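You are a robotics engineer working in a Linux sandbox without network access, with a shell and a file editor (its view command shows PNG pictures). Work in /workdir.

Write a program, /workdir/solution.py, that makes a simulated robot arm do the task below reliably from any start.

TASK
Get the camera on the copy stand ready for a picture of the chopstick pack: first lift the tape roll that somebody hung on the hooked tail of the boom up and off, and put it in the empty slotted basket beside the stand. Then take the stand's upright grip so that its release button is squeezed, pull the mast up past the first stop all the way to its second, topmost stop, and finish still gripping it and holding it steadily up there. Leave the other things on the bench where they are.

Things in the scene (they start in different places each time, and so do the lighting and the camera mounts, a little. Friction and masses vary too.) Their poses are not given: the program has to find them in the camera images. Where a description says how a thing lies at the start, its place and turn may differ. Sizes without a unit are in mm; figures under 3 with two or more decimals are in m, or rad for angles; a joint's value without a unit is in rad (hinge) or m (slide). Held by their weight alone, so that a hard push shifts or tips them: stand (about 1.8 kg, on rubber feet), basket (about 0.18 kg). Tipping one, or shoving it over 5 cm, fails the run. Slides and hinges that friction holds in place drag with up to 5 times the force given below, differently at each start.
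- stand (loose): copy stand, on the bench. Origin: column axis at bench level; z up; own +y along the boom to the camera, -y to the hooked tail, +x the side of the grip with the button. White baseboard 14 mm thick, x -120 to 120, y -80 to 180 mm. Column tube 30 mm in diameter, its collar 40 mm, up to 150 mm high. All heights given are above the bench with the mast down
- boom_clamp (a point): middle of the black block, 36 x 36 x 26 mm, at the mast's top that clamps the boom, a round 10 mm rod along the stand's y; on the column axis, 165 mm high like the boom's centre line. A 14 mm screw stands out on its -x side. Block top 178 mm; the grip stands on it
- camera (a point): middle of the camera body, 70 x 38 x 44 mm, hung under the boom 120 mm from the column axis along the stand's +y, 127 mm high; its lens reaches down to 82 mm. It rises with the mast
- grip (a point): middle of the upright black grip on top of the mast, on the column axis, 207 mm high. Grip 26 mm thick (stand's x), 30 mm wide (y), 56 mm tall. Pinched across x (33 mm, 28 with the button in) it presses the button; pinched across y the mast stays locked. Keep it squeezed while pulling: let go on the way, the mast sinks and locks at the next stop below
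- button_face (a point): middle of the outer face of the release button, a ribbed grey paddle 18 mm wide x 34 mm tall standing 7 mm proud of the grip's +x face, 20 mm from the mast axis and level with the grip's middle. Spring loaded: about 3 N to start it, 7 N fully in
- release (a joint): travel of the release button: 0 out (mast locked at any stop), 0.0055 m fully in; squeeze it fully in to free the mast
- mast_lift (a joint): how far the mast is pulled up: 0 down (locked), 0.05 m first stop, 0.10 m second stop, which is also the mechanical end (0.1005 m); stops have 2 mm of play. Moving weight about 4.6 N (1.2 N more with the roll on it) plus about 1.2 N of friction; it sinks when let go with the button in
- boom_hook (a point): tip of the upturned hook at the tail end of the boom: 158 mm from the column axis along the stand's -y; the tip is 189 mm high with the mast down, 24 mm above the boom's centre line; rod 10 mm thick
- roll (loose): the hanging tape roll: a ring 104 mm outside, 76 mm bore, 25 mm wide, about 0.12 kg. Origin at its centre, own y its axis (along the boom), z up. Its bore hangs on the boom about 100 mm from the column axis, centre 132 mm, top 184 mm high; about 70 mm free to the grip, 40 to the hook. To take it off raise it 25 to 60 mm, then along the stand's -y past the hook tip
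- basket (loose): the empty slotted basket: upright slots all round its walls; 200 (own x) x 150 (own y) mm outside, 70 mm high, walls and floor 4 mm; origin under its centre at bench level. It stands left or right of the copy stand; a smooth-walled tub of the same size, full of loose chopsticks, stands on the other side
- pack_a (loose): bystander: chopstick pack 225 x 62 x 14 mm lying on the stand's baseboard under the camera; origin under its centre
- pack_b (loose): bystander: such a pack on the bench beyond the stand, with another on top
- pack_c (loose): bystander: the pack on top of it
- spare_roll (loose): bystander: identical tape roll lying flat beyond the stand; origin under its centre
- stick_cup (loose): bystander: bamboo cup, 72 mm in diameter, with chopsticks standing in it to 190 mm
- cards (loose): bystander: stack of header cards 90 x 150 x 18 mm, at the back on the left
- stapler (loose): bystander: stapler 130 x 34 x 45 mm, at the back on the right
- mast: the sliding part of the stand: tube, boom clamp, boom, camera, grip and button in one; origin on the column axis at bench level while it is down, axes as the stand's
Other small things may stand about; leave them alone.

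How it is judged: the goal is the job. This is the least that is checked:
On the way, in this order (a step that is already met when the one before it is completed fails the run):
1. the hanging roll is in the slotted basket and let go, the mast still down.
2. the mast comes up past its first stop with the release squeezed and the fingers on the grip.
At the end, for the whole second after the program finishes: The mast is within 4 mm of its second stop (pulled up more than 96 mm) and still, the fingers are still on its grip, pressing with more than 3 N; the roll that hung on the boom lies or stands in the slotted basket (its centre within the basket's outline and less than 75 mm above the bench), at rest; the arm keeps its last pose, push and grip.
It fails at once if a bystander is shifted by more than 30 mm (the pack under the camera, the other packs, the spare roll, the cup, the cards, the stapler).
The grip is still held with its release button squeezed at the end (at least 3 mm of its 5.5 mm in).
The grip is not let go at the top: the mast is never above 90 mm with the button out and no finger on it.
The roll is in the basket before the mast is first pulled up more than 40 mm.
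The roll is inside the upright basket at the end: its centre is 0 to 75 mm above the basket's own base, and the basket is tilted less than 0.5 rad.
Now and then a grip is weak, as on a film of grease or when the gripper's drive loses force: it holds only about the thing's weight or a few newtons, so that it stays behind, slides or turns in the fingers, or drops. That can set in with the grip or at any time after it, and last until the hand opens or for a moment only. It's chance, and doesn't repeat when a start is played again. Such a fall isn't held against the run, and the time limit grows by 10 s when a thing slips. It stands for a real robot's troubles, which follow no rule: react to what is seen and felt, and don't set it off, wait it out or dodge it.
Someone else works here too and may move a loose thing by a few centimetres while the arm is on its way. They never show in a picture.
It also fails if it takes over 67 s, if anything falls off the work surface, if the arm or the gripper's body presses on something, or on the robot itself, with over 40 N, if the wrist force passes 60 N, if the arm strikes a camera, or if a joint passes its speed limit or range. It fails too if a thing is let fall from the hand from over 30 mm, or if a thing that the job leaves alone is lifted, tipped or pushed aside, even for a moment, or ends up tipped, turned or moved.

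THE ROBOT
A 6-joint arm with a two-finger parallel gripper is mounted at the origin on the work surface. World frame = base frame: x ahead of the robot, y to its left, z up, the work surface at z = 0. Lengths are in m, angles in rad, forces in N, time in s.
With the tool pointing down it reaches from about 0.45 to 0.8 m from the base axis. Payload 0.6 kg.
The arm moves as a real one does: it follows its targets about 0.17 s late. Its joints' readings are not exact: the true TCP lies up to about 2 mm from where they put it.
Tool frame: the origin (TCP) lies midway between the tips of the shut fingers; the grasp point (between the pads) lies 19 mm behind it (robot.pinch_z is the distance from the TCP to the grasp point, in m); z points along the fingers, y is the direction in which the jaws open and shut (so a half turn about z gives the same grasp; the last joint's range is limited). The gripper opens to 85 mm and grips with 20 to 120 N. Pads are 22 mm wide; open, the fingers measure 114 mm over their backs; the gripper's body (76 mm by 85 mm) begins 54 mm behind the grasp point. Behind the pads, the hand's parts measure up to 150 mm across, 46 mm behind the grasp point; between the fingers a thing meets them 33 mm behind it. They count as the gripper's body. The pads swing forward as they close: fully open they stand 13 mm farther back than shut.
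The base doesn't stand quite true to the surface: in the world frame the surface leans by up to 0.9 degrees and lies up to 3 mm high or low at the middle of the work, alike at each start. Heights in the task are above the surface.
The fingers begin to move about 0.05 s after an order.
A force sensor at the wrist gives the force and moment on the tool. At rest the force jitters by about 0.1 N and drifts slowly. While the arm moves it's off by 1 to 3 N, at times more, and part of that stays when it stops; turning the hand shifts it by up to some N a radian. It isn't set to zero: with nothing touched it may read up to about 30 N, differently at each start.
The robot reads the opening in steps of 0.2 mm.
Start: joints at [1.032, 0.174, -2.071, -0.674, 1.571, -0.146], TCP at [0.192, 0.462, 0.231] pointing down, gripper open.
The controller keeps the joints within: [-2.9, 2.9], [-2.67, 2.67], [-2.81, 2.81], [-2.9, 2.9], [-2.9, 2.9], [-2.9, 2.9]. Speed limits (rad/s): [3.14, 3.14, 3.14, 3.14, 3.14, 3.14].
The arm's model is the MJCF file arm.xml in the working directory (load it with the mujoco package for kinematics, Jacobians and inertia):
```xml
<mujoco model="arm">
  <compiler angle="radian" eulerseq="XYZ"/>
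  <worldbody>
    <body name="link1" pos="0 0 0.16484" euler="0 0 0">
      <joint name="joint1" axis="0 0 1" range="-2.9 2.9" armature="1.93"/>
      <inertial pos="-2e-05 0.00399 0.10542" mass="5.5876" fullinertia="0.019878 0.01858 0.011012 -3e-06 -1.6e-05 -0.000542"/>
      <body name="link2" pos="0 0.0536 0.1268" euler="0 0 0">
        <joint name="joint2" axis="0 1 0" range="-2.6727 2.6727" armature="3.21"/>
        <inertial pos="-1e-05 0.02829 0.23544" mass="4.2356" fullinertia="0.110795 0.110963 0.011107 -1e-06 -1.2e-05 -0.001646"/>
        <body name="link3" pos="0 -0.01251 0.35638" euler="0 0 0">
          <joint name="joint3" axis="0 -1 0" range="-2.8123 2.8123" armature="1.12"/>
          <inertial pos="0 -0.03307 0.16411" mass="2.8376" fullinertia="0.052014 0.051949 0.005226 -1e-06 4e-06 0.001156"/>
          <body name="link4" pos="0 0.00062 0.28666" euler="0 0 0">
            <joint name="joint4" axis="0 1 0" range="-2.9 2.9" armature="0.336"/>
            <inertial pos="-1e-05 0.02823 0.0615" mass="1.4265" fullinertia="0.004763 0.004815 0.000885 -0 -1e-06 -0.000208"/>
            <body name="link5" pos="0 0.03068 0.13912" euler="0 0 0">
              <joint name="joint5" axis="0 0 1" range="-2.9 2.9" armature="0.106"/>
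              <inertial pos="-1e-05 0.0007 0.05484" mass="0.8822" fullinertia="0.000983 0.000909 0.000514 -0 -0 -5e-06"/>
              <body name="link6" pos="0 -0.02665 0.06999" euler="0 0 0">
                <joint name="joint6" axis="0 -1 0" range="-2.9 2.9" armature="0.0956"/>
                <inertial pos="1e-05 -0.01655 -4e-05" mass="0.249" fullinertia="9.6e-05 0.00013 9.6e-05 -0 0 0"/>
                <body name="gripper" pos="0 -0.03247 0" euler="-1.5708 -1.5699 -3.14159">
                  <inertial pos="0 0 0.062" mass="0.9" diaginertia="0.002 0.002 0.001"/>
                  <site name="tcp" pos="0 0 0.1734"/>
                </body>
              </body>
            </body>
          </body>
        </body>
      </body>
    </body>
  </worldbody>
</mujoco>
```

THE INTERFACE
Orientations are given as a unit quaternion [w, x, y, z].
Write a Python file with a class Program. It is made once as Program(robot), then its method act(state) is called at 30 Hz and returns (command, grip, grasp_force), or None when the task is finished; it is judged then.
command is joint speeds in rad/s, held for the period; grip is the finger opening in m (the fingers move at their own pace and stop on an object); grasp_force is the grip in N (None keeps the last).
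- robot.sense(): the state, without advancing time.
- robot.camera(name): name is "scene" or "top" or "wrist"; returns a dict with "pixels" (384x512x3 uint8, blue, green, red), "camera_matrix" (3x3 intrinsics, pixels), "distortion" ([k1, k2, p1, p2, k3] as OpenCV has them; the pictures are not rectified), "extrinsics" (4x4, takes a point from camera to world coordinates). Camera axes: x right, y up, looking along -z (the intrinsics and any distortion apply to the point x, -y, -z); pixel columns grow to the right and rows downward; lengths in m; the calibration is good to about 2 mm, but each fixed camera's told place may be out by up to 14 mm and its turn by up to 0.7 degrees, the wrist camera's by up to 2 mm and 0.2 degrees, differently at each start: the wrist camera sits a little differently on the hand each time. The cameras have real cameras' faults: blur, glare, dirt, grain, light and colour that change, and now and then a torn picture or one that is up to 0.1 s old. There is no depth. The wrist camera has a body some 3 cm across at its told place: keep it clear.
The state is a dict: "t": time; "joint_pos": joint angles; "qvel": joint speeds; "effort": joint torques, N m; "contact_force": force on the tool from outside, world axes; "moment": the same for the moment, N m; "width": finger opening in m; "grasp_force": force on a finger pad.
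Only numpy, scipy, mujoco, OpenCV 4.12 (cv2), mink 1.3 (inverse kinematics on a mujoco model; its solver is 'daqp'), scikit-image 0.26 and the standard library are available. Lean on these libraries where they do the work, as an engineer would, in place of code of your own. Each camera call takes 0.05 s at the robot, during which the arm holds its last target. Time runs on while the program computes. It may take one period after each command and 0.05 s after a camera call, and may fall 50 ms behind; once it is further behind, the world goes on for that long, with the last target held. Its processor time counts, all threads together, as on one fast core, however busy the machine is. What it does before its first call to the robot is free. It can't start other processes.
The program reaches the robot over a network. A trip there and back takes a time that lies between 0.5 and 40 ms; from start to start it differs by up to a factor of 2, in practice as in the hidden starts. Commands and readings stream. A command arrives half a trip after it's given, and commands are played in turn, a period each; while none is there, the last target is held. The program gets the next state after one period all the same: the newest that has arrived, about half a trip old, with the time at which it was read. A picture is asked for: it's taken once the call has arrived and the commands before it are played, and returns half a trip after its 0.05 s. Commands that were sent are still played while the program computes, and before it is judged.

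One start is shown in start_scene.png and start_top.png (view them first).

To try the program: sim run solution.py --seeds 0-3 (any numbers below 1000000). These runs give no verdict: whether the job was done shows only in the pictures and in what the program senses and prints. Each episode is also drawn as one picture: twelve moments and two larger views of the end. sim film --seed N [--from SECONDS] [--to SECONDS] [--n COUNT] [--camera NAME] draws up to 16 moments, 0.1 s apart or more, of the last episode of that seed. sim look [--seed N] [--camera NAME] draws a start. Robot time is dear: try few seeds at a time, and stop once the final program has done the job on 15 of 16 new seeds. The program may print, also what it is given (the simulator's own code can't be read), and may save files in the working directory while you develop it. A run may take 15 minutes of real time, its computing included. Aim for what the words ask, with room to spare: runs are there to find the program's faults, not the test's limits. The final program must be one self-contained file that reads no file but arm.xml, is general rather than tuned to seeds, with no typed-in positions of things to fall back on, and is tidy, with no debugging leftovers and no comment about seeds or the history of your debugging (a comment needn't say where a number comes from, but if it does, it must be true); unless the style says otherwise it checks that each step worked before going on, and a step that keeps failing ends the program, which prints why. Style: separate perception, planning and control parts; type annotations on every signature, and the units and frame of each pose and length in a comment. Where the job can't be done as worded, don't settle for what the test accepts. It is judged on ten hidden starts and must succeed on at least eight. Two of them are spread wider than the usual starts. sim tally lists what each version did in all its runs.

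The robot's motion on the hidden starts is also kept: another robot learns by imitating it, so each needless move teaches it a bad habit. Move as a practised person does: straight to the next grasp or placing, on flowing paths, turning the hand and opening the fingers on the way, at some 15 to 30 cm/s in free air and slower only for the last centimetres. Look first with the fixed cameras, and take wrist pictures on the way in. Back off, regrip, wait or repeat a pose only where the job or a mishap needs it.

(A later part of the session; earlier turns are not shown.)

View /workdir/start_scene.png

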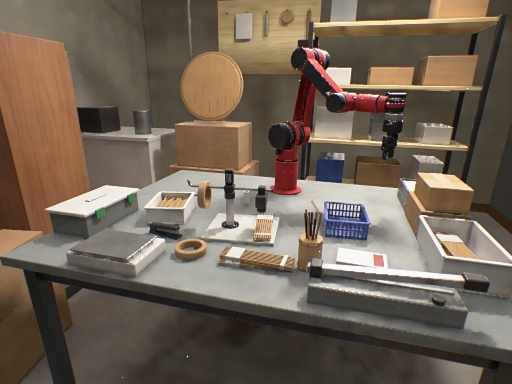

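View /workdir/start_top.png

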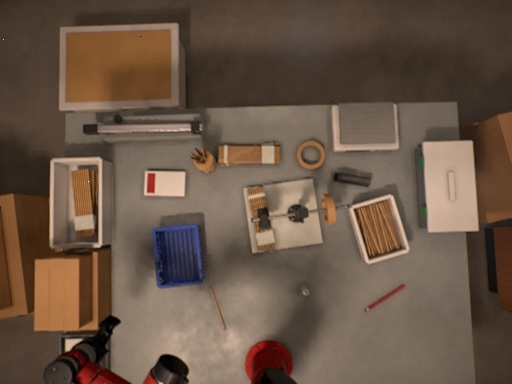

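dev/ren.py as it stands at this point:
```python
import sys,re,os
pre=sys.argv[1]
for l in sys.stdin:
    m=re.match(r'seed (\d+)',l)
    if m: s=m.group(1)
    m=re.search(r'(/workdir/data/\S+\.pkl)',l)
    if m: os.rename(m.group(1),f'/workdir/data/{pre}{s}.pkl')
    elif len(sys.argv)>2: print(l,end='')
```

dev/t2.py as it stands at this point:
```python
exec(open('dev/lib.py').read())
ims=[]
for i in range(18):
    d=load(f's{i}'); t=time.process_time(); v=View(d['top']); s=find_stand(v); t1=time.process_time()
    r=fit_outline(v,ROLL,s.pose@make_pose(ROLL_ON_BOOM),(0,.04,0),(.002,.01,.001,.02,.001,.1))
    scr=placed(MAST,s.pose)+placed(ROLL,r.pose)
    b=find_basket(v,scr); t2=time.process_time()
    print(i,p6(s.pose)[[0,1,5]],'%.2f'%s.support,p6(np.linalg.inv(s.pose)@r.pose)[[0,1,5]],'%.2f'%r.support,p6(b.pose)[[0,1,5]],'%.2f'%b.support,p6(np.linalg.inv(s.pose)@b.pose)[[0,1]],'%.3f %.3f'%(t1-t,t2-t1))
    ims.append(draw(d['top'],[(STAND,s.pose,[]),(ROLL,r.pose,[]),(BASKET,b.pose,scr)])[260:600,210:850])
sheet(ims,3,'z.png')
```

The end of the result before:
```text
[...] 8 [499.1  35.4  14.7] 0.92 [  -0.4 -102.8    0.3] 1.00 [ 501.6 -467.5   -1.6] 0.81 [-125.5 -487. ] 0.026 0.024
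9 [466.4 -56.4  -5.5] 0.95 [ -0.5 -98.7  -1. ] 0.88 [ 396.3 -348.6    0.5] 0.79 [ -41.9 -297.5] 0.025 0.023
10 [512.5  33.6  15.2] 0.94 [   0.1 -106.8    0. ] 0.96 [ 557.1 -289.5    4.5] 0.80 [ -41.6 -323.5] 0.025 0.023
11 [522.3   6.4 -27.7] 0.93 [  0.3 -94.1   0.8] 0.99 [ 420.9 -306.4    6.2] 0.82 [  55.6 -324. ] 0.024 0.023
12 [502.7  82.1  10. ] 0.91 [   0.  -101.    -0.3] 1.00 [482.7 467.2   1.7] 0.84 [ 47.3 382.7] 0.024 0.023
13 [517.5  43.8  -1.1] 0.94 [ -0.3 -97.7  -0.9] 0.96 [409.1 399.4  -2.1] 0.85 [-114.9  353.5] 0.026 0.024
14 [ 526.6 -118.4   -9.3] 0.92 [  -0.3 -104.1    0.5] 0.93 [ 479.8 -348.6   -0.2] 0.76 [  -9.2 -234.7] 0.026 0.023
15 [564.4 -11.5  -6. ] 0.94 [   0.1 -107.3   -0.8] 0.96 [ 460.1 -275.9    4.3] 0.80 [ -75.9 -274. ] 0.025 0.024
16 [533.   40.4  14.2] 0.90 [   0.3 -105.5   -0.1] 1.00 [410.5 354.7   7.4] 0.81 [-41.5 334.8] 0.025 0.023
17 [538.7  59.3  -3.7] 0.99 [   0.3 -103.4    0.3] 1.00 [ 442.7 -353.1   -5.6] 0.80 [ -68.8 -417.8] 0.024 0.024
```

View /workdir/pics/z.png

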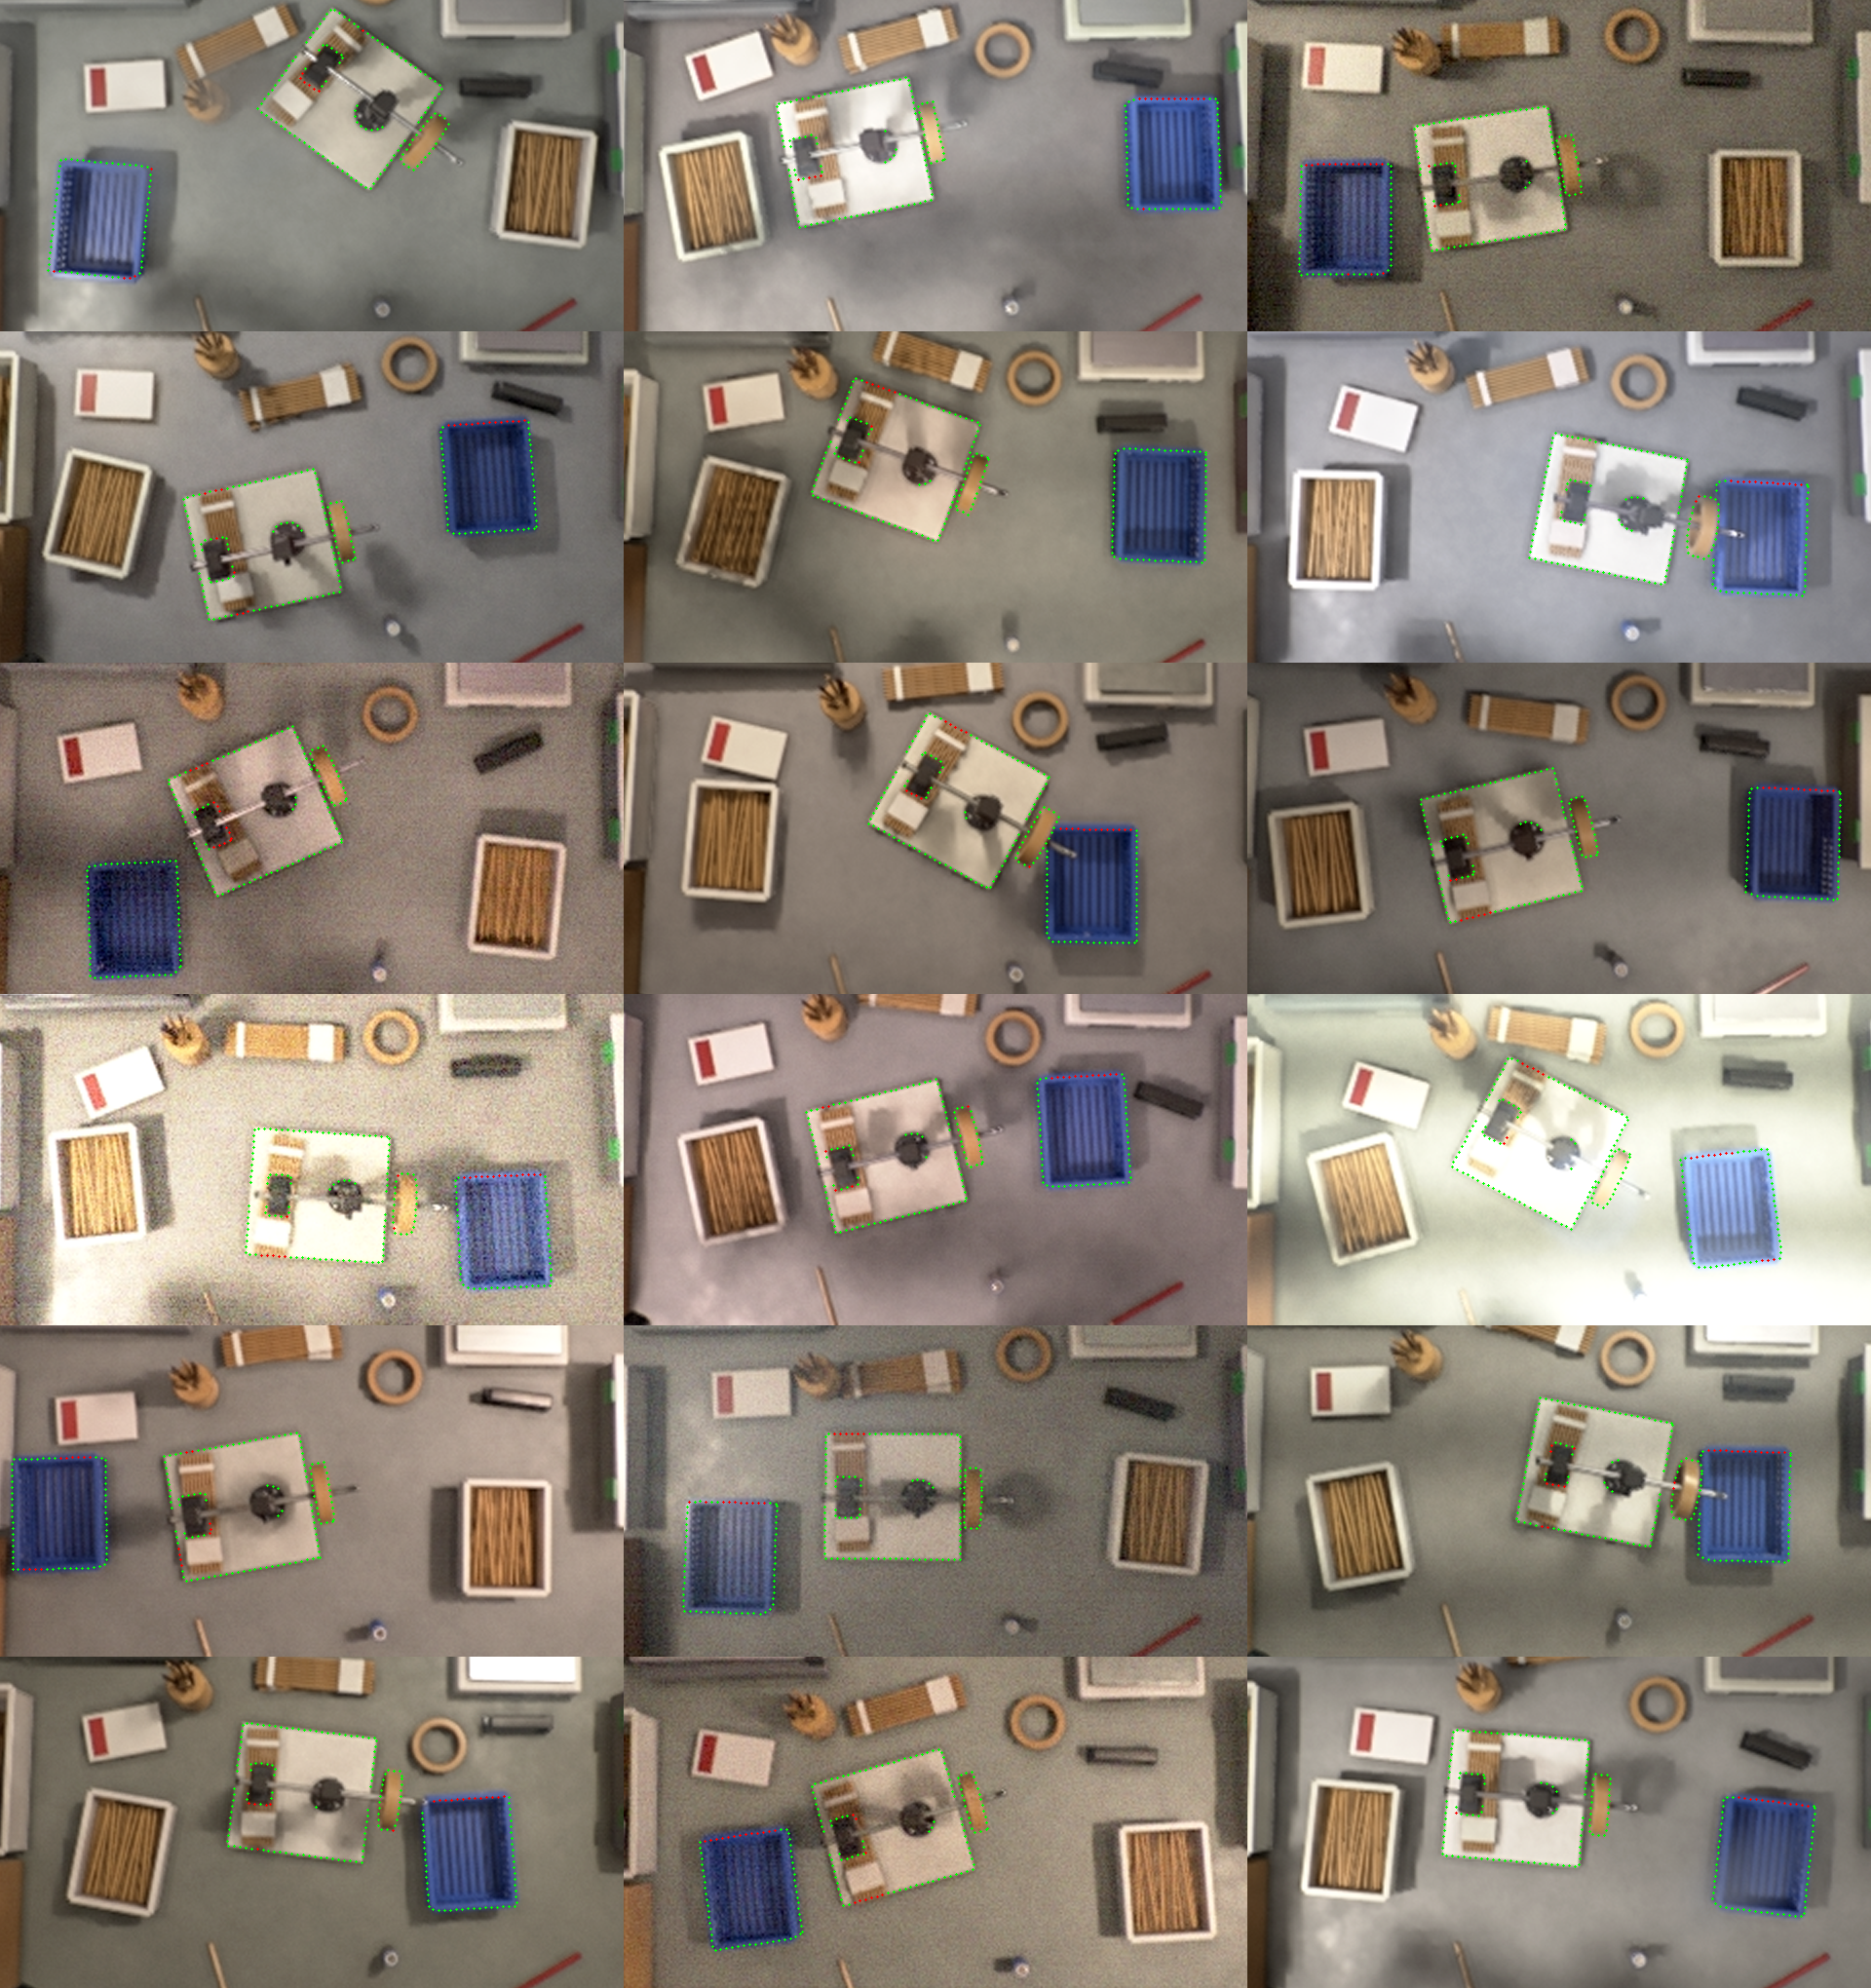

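```bash
cd /workdir; cat > src/d_control.py <<'E'
# ======================================================================================
# Control
# ======================================================================================

PERIOD = 1 / 30  # s
Command = tuple[Array, float, float]  # joint speeds (rad/s), opening (m), grip force (N)
Steps = Generator[Command, None, Any]  # yields one command a period


class Arm:
    """Drives the hand behind a lead point whose recent track is averaged, which rounds corners."""

    SMOOTHING = np.hanning(15)[1:-1]
    MAX_JOINT_SPEED = 2.2  # rad/s
    TURN_SPEED = 1.5  # rad/s

    def __init__(self, model: mujoco.MjModel, state: dict[str, Any]) -> None:
        self.ordered = mink.Configuration(model, state["joint_pos"])
        self.sensed = mink.Configuration(model, state["joint_pos"])
        self.task = mink.FrameTask("tcp", "site", position_cost=1.0, orientation_cost=0.3)
        self.forces: deque[Array] = deque(maxlen=3)
        self.opening, self.grip_force = 0.085, 40.0  # m, N
        self.update(state)
        self.lead = self.hand.copy()
        self.track = deque([self.lead] * len(self.SMOOTHING), maxlen=len(self.SMOOTHING))

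    def update(self, state: dict[str, Any]) -> None:
        self.state = state
        self.sensed.update(state["joint_pos"])
        self.tool = self.sensed.get_transform_frame_to_world("tcp", "site").as_matrix()
        self.hand = np.r_[self.tool[:3, 3], yaw_of(self.tool)]
        self.forces.append(state["contact_force"])

    @property
    def target(self):
        return np.average(self.track, axis=0, weights=self.SMOOTHING)

    def command(self) -> Command:
        self.track.append(self.lead.copy())
        t=self.target
        self.task.set_target(mink.SE3.from_matrix(make_pose(t[:3],(0,0,t[3]))@make_pose((0,0,0),(np.pi,0,0))))
        speeds = mink.solve_ik(self.ordered, [self.task], PERIOD, "daqp", damping=1e-6)
        speeds /= max(1.0, np.abs(speeds).max() / self.MAX_JOINT_SPEED)
        self.ordered.integrate_inplace(speeds, PERIOD)
        return speeds, self.opening, self.grip_force
E
cat > dev/probe_tail.py <<'E'
import pickle,time
class Program:
    def __init__(s,robot):
        s.r=robot; s.arm=Arm(mujoco.MjModel.from_xml_path('arm.xml'),robot.sense()); s.log=[]; s.shots=[]; s.g=s.run()
    def shot(s,n,tag):
        c=s.r.camera(n); s.shots.append((n,tag,c,s.r.sense())); return c
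    def go(s,goal,v,every=0):
        a=s.arm;k=0
        while True:
            d=goal-a.lead; T=max(np.linalg.norm(d[:3])/v,abs(d[3])/1.5)
            a.lead=a.lead+d*min(1,PERIOD/max(T,1e-9)); yield a.command(); k+=1
            if every and k%every==0: s.shot('wrist','move')
            if T<=PERIOD: return
    def wait(s,n):
        for _ in range(n): yield s.arm.command()
    def run(s):
        v=View(s.shot('top','start')); S=find_stand(v).pose; B=find_basket(v,[]).pose; y=yaw_of(S)
        P=lambda p,dy=0: np.r_[transform(S,p),y+dy]
        s.arm.opening=0.06
        yield from s.go(P((-.15,.25,.31)),.28)
        yield from s.go(P((-.028,-.1,.30)),.28,10); yield from s.wait(30); s.shot('wrist','still'); s.shot('top','still'); s.shot('scene','still')
        yield from s.go(P((-.028,-.11,.22)),.12,8); yield from s.wait(30); s.shot('wrist','still')
        yield from s.go(P((-.028,-.11,.30)),.2)
        yield from s.go(np.r_[B[:2,3],.28,yaw_of(B)],.28); yield from s.wait(30); s.shot('wrist','still')
        dy=np.pi/2*np.sign(B[1,3])
        yield from s.go(P((0,0,.33),dy),.28); yield from s.wait(30); s.shot('wrist','still')
        yield from s.go(P((0,0,.26),dy),.12,8); yield from s.wait(30); s.shot('wrist','still'); s.shot('top','still'); s.shot('scene','still')
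    def act(s,st):
        s.arm.update(st); c=next(s.g,None)
        s.log.append((st,s.arm.ordered.q.copy(),s.arm.target,s.arm.hand))
        if c is None:
            fn='/workdir/data/p_%d.pkl'%time.time_ns(); pickle.dump((s.log,s.shots),open(fn,'wb')); print(fn)
        return c
E
cat src/*.py dev/probe_tail.py > dev/probe.py; time sim run dev/probe.py --seeds 2-3 | python dev/ren.py p 1; python -c "import matplotlib; print(matplotlib.__version__)"
cat > dev/t3.py <<'E'
exec(open('dev/lib.py').read())
log,shots=load('p2')
for st,q,t,h in log[::5]: print('%.3f'%st['t'],t,(h-t)*1000,(st['joint_pos']-q)*1000,st['contact_force'].round(1),'%.4f'%st['width'])
ims=[c['pixels'] for n in('p2','p3') for nm,tag,c,st in load(n)[1] if tag=='still' and nm=='wrist']+[c['pixels'] for nm,tag,c,st in shots if tag=='move'][:2]+[c['pixels'] for nm,tag,c,st in shots if tag=='still' and nm!='wrist']
sheet(ims,4,'z.png')
E
python dev/t3.py
```

View /workdir/pics/z.png

```text
seed 2: ran (14.22 s, 0.06 s of it while the program computed)
  peaks (forces smoothed over 0.04 s; joint_speed as a share of its limit): {'wrist_N': 1.49, 'joint_speed': 0.63}
  printed:
seed 3: ran (13.87 s, 0.05 s of it while the program computed)
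  peaks (forces smoothed over 0.04 s; joint_speed as a share of its limit): {'wrist_N': 1.42, 'joint_speed': 0.49}; upsets: ['basket was moved 25 mm at 7.2 s']
  printed:
seed 2 drawn, picture: /workdir/pics/film_20_2.png
seed 3 drawn, picture: /workdir/pics/film_20_3.png
2 run
0.000 [0.1893 0.4574 0.2263 1.1767] [-0.0399  0.0467 -0.0242  0.2907] [ 0.1229  2.559  16.4461 28.2489 -0.0087 -0.1529] [-0.2 -2.  -8. ] 0.0854
0.283 [0.1951 0.4506 0.2298 1.1348] [-5.0337  8.0271 -1.8625 41.8012] [ 17.3192  17.9982  17.2462   2.3471   0.0792 -24.4813] [-0.5 -2.1 -8.2] 0.0733
0.450 [0.2175 0.4244 0.2434 0.9712] [-21.6234  30.0139 -10.7288 167.2404] [ 72.0087  66.5794  24.8885 -49.6177   0.321  -95.2276] [-0.8 -1.6 -9. ] 0.0601
0.617 [0.2456 0.3914 0.2605 0.766 ] [-30.6978  42.3354 -15.8601 240.9712] [ 107.4504   86.7884   17.4156  -80.6889    0.1905 -133.5176] [-1.1 -1.6 -8.6] 0.0601
0.783 [0.2738 0.3584 0.2776 0.5605] [-32.1413  44.9932 -16.5372 258.3813] [ 119.2215   78.5195   -0.4709  -92.1883    0.0538 -139.1646] [-1.2 -3.1 -7.6] 0.0601
0.950 [0.3019 0.3255 0.2947 0.3559] [-32.7818  44.4593 -17.615  260.7772] [ 123.7458   61.4545  -21.8487  -94.6212    0.0272 -137.0416] [-1.2 -3.  -8.2] 0.0601
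1.117 [0.3277 0.2923 0.3073 0.2014] [-30.3762  44.6382 -12.9966 212.7379] [123.1948  42.0784 -22.967  -77.5352  -0.0025 -89.5632] [-1.1 -3.2 -7.6] 0.0601
1.283 [0.3504 0.2541 0.3092 0.1664] [-26.5706  49.1967  -1.1476  87.5295] [129.3972  28.2457   8.0883 -34.1751  -0.0411  41.837 ] [-1.7 -4.1 -7.8] 0.0601
1.517 [0.3728 0.2133 0.308  0.1662] [-22.2585  47.8304   6.2256   9.6617] [123.4868   9.4156  18.8358  -5.8396   0.1536 113.7923] [-1.4 -2.5 -8.2] 0.0601
1.683 [0.3952 0.1724 0.3067 0.1662] [-24.644   52.5438   6.7417   1.2299] [135.1936  -6.7723   8.7133   1.4725   0.0546 133.9434] [-2.  -3.3 -8.5] 0.0601
1.917 [0.4177 0.1315 0.3054 0.1662] [-22.6359  47.5423   7.1126  -1.1425] [118.9778 -27.177   -7.0883   5.5695   0.1057 120.1104] [-2.6 -3.2 -6.8] 0.0601
2.083 [0.4401 0.0906 0.3042 0.1662] [-25.5073  51.9999   6.4471  -0.8742] [124.3241 -45.4379 -24.4236   8.5587   0.0289 125.1981] [-1.8 -3.  -8.1] 0.0601
2.317 [0.4625 0.0496 0.3029 0.1662] [-23.2226  47.0118   6.224   -1.4598] [104.4024 -57.2896 -38.1626   7.1049   0.0382 105.8698] [-1.9 -2.9 -8.2] 0.0601
2.483 [0.4849 0.0089 0.3017 0.1662] [-25.4378  51.5171   6.4414  -1.0981] [105.5177 -74.0275 -57.3854   4.6997   0.0122 106.6289] [-2.2 -3.2 -8. ] 0.0601
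2.717 [ 0.5021 -0.0225  0.3007  0.1662] [-18.1914  37.2984   5.6595  -1.6832] [ 69.8594 -62.48   -53.0362  -1.5014  -0.0194  71.5586] [-2.3 -2.8 -8.7] 0.0601
2.883 [ 0.5061 -0.0299  0.3005  0.1662] [-6.625  15.9421  4.8984 -2.5953] [ 29.0614 -30.0436 -22.7809  -3.4592  -0.2161  31.6744] [-2.3 -3.6 -8.4] 0.0601
3.050 [ 0.5062 -0.0299  0.3005  0.1662] [ 1.3842  2.7764  4.9877 -1.5215] [ 5.996  -7.2487  0.8715 -4.4271 -0.0747  7.5433] [-1.8 -4.1 -7.9] 0.0601
3.217 [ 0.5062 -0.0299  0.3005  0.1662] [3.4115 0.2181 5.3646 0.2807] [ 1.7874 -2.2118  6.8422 -4.771  -0.0169  1.5387] [-2.  -3.5 -8. ] 0.0601
3.383 [ 0.5062 -0.0299  0.3005  0.1662] [ 3.9358 -0.3512  5.4527  0.5785] [ 0.8814 -0.9105  8.3538 -4.8923  0.0038  0.3367] [-1.9 -3.4 -7.9] 0.0601
3.550 [ 0.5062 -0.0299  0.3005  0.1662] [ 4.1243 -0.6648  5.4442  0.3618] [ 0.3589 -0.3464  8.9164 -4.9342 -0.0179  0.0309] [-1.8 -3.4 -7.9] 0.0601
3.917 [ 0.5063 -0.0304  0.2964  0.1662] [ 4.2399 -0.4013  9.5591  0.0537] [ 0.8816 -5.1624 18.8549  9.3646  0.0709  0.8642] [-2.  -3.3 -7.9] 0.0601
4.150 [ 0.5066 -0.0324  0.2806  0.1662] [ 4.1523  0.717  19.2657 -0.0268] [  3.0836 -18.8764  41.3831  45.8449  -0.0293   3.1453] [-2.5 -3.3 -8.4] 0.0601
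4.317 [ 0.507  -0.0348  0.2608  0.1662] [ 4.6981  1.691  29.0322  0.1609] [  5.2076 -35.5557  59.6124  77.9811  -0.0127   5.0967] [-1.7 -3.2 -7.3] 0.0601
4.550 [ 0.5074 -0.0372  0.241   0.1662] [ 4.305   1.6128 26.5314  0.0443] [  4.8695 -37.5525  52.2501  75.7652   0.113    4.8592] [-2.  -3.  -7.7] 0.0601
4.717 [ 0.5078 -0.0392  0.2249  0.1662] [ 4.8307  1.3715 26.3309  0.0345] [  4.6748 -40.4697  48.6276  73.7413   0.0573   4.6811] [-1.6 -3.6 -7.5] 0.0601
4.883 [ 0.5079 -0.0398  0.2205  0.1662] [ 4.7663 -0.0653 13.9434 -0.2024] [  1.9405 -18.0253  26.3441  31.2477  -0.0339   2.1728] [-1.5 -3.6 -8.1] 0.0601
5.050 [ 0.5079 -0.0398  0.2205  0.1662] [ 5.0184 -0.9306  6.9814 -0.0722] [ 0.3449 -3.635  13.5358  3.2339  0.0646  0.4512] [-2.1 -3.2 -8.3] 0.0601
5.217 [ 0.5079 -0.0398  0.2205  0.1662] [ 5.2227 -1.1172  5.9318  0.1332] [ 0.1126 -1.1689 10.61   -3.6994 -0.0174  0.0213] [-2.1 -3.3 -8.1] 0.0601
5.383 [ 0.5079 -0.0398  0.2205  0.1662] [ 5.0905 -1.1233  5.4583  0.095 ] [ 0.032  -0.4866  9.7251 -4.9071  0.0094 -0.0231] [-2.1 -3.3 -8.1] 0.0601
5.550 [ 0.5079 -0.0398  0.2205  0.1662] [ 4.9736 -1.1113  5.2353  0.1253] [ 0.0101 -0.2712  9.3812 -5.0734 -0.0024 -0.0773] [-2.1 -3.3 -7.9] 0.0601
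5.783 [ 0.5079 -0.0398  0.2245  0.1662] [ 4.9362 -1.1223  1.1152  0.0992] [ -0.0296   8.114    2.0664 -20.564    0.0032  -0.092 ] [-2.1 -3.2 -7.8] 0.0601
5.950 [ 0.5078 -0.0398  0.2474  0.1662] [  3.4415  -0.8149 -20.5704  -0.0779] [ -0.098   46.2896 -37.7561 -92.337    0.0351  -0.0081] [-2.3 -3.2 -9.4] 0.0601
6.117 [ 0.5078 -0.0394  0.2796  0.1661] [  4.2412  -1.3664 -33.4613   0.0896] [  -0.8002   62.1904  -70.9836 -143.9598   -0.0028   -0.8695] [-2.1 -3.4 -8.7] 0.0601
6.283 [ 0.5052 -0.0251  0.2977  0.1614] [  7.3747 -15.6589 -21.9714   4.2947] [ -27.2471   47.379   -43.1478 -104.8925   -0.1644  -31.5061] [-2.  -4.1 -7.9] 0.0601
6.450 [0.4978 0.0152 0.2978 0.1479] [ 12.8868 -44.8022  -0.2904  11.3616] [-84.3384  31.2644  19.0768 -29.9396  -0.2783 -95.6485] [-1.4 -4.5 -6.9] 0.0601
6.617 [0.4894 0.0611 0.2956 0.1326] [ 15.5618 -56.9898   7.5124  16.2744] [-112.5076   17.1226   33.0531   -1.6289   -0.0725 -128.7403] [-2.1 -4.8 -8.2] 0.0601
6.783 [0.4811 0.107  0.2935 0.1173] [ 15.5603 -58.8783   8.1109  18.236 ] [-120.4092    1.9375   21.8043    5.7898   -0.0133 -138.6271] [-1.5 -3.2 -8.6] 0.0601
6.950 [0.4727 0.1528 0.2913 0.102 ] [ 15.7433 -58.8982   8.5975  18.8781] [-122.5275  -14.2598    5.9209    5.6937   -0.0434 -141.3973] [-1.7 -3.4 -8.1] 0.0601
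7.117 [0.4644 0.1987 0.2891 0.0867] [ 15.2721 -58.6566   8.5513  19.1127] [-121.8652  -30.6811  -12.4255    4.0618    0.0051 -140.981 ] [-1.1 -3.  -8. ] 0.0601
7.283 [0.456  0.2445 0.2869 0.0714] [ 15.3278 -58.4219   8.5185  19.0232] [-119.2116  -44.6488  -29.6792    0.8374   -0.0005 -138.2486] [-2.2 -3.9 -7.1] 0.0601
7.450 [0.4477 0.2904 0.2847 0.0561] [ 15.2682 -58.1717   8.3849  19.0779] [-114.7492  -57.1434  -47.1895   -3.6987    0.0076 -133.8492] [-2.  -3.8 -8. ] 0.0601
7.617 [0.4393 0.3362 0.2825 0.0408] [ 15.3353 -57.8482   8.368   19.0989] [-108.9371  -68.0282  -64.9636  -10.7566    0.0137 -128.0667] [-1.9 -3.9 -7.4] 0.0601
7.783 [0.4323 0.3751 0.2806 0.0279] [ 14.2713 -50.57     8.2252  16.9418] [ -91.0245  -67.9889  -71.0011  -17.7388    0.0906 -108.0086] [-3.1 -3.2 -8.6] 0.0601
7.950 [0.43   0.3876 0.28   0.0237] [  8.671  -22.8707   6.35     9.5718] [-41.9471 -34.1601 -33.8288 -13.3584   0.2912 -51.5589] [-3.  -2.7 -8.2] 0.0601
8.117 [0.4299 0.3878 0.28   0.0236] [ 4.6363 -3.676   5.077   3.0451] [ -9.9098  -7.9134  -2.1675  -7.353    0.1709 -12.9932] [-2.2 -2.7 -7.7] 0.0601
8.283 [0.4299 0.3878 0.28   0.0236] [ 4.1482  0.8108  5.5251 -0.2485] [-2.9622 -2.0865  6.5742 -5.7933  0.0279 -2.7615] [-2.4 -3.3 -8.1] 0.0601
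8.450 [0.4299 0.3878 0.28   0.0236] [ 3.9709  1.7644  5.5642 -0.8962] [-1.4182 -0.8483  8.3827 -5.3135 -0.0082 -0.5707] [-2.1 -3.5 -8.2] 0.0601
8.617 [0.4299 0.3878 0.28   0.0236] [ 3.8199  2.1698  5.5151 -0.4855] [-0.6959 -0.3651  8.9054 -5.2324 -0.0037 -0.2588] [-2.3 -3.5 -8.2] 0.0601
8.850 [0.4314 0.3825 0.2809 0.0527] [  2.2185   7.7213   4.5811 -29.2098] [ 8.8424  7.3452 16.2152 -5.5011 -0.0141 38.0044] [-2.2 -3.5 -8.2] 0.0601
9.017 [0.4399 0.3519 0.2858 0.2193] [  -5.277    34.2081   -0.062  -163.1111] [ 55.4127  42.8972  47.5714  -8.8196   0.2114 218.4836] [-3.  -2.6 -8.2] 0.0601
9.183 [0.4521 0.3078 0.2928 0.4594] [ -10.6022   54.0212   -3.1467 -270.0378] [ 94.1366  62.4198  59.0058 -16.8964   0.2283 364.1434] [-1.4 -2.4 -9.1] 0.0601
9.350 [0.4645 0.2634 0.3    0.7015] [ -11.163    58.5301   -3.1894 -300.6097] [106.961   57.6282  48.0489 -24.3876   0.0486 407.5606] [-0.8 -2.7 -7.2] 0.0601
9.517 [0.4768 0.219  0.3071 0.9436] [ -11.0321   58.9339   -3.1253 -307.1731] [111.9319  46.0989  31.3052 -29.9824   0.0557 419.1302] [-1.3 -3.7 -8.8] 0.0601
9.683 [0.4891 0.1745 0.3143 1.1857] [ -10.9048   58.7307   -2.9388 -308.3748] [114.4765  32.2964  14.0695 -33.8384   0.0187 422.9055] [ 0.2 -3.4 -8.5] 0.0601
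9.850 [0.5015 0.1301 0.3214 1.4278] [ -10.9198   58.3606   -3.0126 -308.7563] [115.0641  17.5285  -3.5421 -36.7246  -0.0111 423.8795] [ 0.1 -1.9 -7.9] 0.0601
10.017 [0.5126 0.09   0.3278 1.6463] [ -10.3129   53.6376   -3.2526 -285.6923] [105.3719   2.8216 -19.2992 -35.7284  -0.0338 391.093 ] [-0.7 -1.  -7. ] 0.0601
10.183 [0.517  0.074  0.3304 1.7334] [  -3.5093   28.7976    0.864  -157.1661] [ 55.8769  -3.2596 -11.4353 -22.3847  -0.1934 213.0456] [-0.2 -2.7 -8.4] 0.0601
10.350 [0.5172 0.0733 0.3305 1.737 ] [  2.1835   7.0597   5.3162 -43.373 ] [ 13.6639  -3.0423   3.344  -10.0172  -0.217   57.0191] [ 0.2 -1.8 -7.9] 0.0601
10.517 [0.5172 0.0733 0.3305 1.737 ] [ 3.4579  1.5536  5.9272 -8.66  ] [ 2.9878 -1.9163  7.5024 -6.1132 -0.0389 11.6291] [ 0.1 -0.9 -8.1] 0.0601
10.683 [0.5172 0.0733 0.3305 1.737 ] [ 3.7862  0.6043  5.7006 -1.0633] [ 1.1339 -0.8335  8.5315 -5.3411  0.0279  2.1804] [ 0.1 -0.8 -8.2] 0.0601
10.850 [0.5172 0.0733 0.3305 1.737 ] [3.9283 0.3176 5.5881 0.0951] [ 0.5818 -0.3257  8.9278 -5.1486  0.0311  0.4705] [ 0.1 -1.  -8. ] 0.0601
11.083 [0.5172 0.0733 0.3293 1.737 ] [4.0233 0.0877 6.762  0.1606] [ 0.1432 -1.097  12.4114 -0.8047  0.0248 -0.0337] [ 0.1 -1.  -8. ] 0.0601
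11.250 [0.5172 0.0733 0.318  1.737 ] [ 4.4983  0.0147 17.6736  0.0835] [  0.0062 -10.3845  40.7407  35.2137   0.0144  -0.0975] [-0.1 -0.9 -7.6] 0.0601
11.483 [0.5172 0.0733 0.2985 1.737 ] [ 4.6192 -0.017  26.6673 -0.0906] [ -0.0775 -21.6677  62.0443  67.7192   0.0644  -0.0065] [ 0.  -0.9 -7.2] 0.0601
11.717 [0.5172 0.0733 0.2786 1.737 ] [ 3.8548 -0.0604 22.8852 -0.089 ] [ -0.1349 -22.431   52.6799  64.1286   0.0121  -0.0555] [ 0.1 -0.6 -8.6] 0.0601
11.883 [0.5173 0.0733 0.2638 1.737 ] [ 5.2691 -0.0393 25.2091 -0.0256] [ -0.0767 -26.9352  53.0104  63.2768  -0.0382  -0.0742] [ 0.2 -1.4 -7.5] 0.0601
12.050 [0.5173 0.0733 0.2605 1.737 ] [ 4.5098 -0.0474 12.483  -0.0731] [ -0.1166 -10.7659  26.2238  24.3262   0.0224  -0.0562] [ 0.1 -1.  -8.4] 0.0601
12.217 [0.5173 0.0733 0.2605 1.737 ] [ 4.7817 -0.052   6.9382 -0.0919] [-0.1094 -2.2264 13.3032  1.3932 -0.0159 -0.0339] [ 0.3 -1.  -8.1] 0.0601
12.383 [0.5173 0.0733 0.2605 1.737 ] [ 4.9541 -0.0392  6.1031 -0.0446] [-0.0907 -0.8406 10.578  -3.9719 -0.0039 -0.0653] [ 0.  -1.  -7.9] 0.0601
12.550 [0.5173 0.0733 0.2605 1.737 ] [ 4.8297 -0.0481  5.6742  0.018 ] [-0.1059 -0.422   9.6378 -5.0121 -0.0072 -0.1423] [ 0.1 -1.1 -8. ] 0.0601
12.717 [0.5173 0.0733 0.2605 1.737 ] [ 4.7462 -0.0276  5.4639  0.0016] [-0.0632 -0.2091  9.369  -5.1262 -0.0144 -0.0825] [ 0.1 -1.  -7.9] 0.0601

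real	0m15.859s
user	0m0.022s
sys	0m0.026s
Traceback (most recent call last):
  File "<string>", line 1, in <module>
    import matplotlib; print(matplotlib.__version__)
    ^^^^^^^^^^^^^^^^^
ModuleNotFoundError: No module named 'matplotlib'
```

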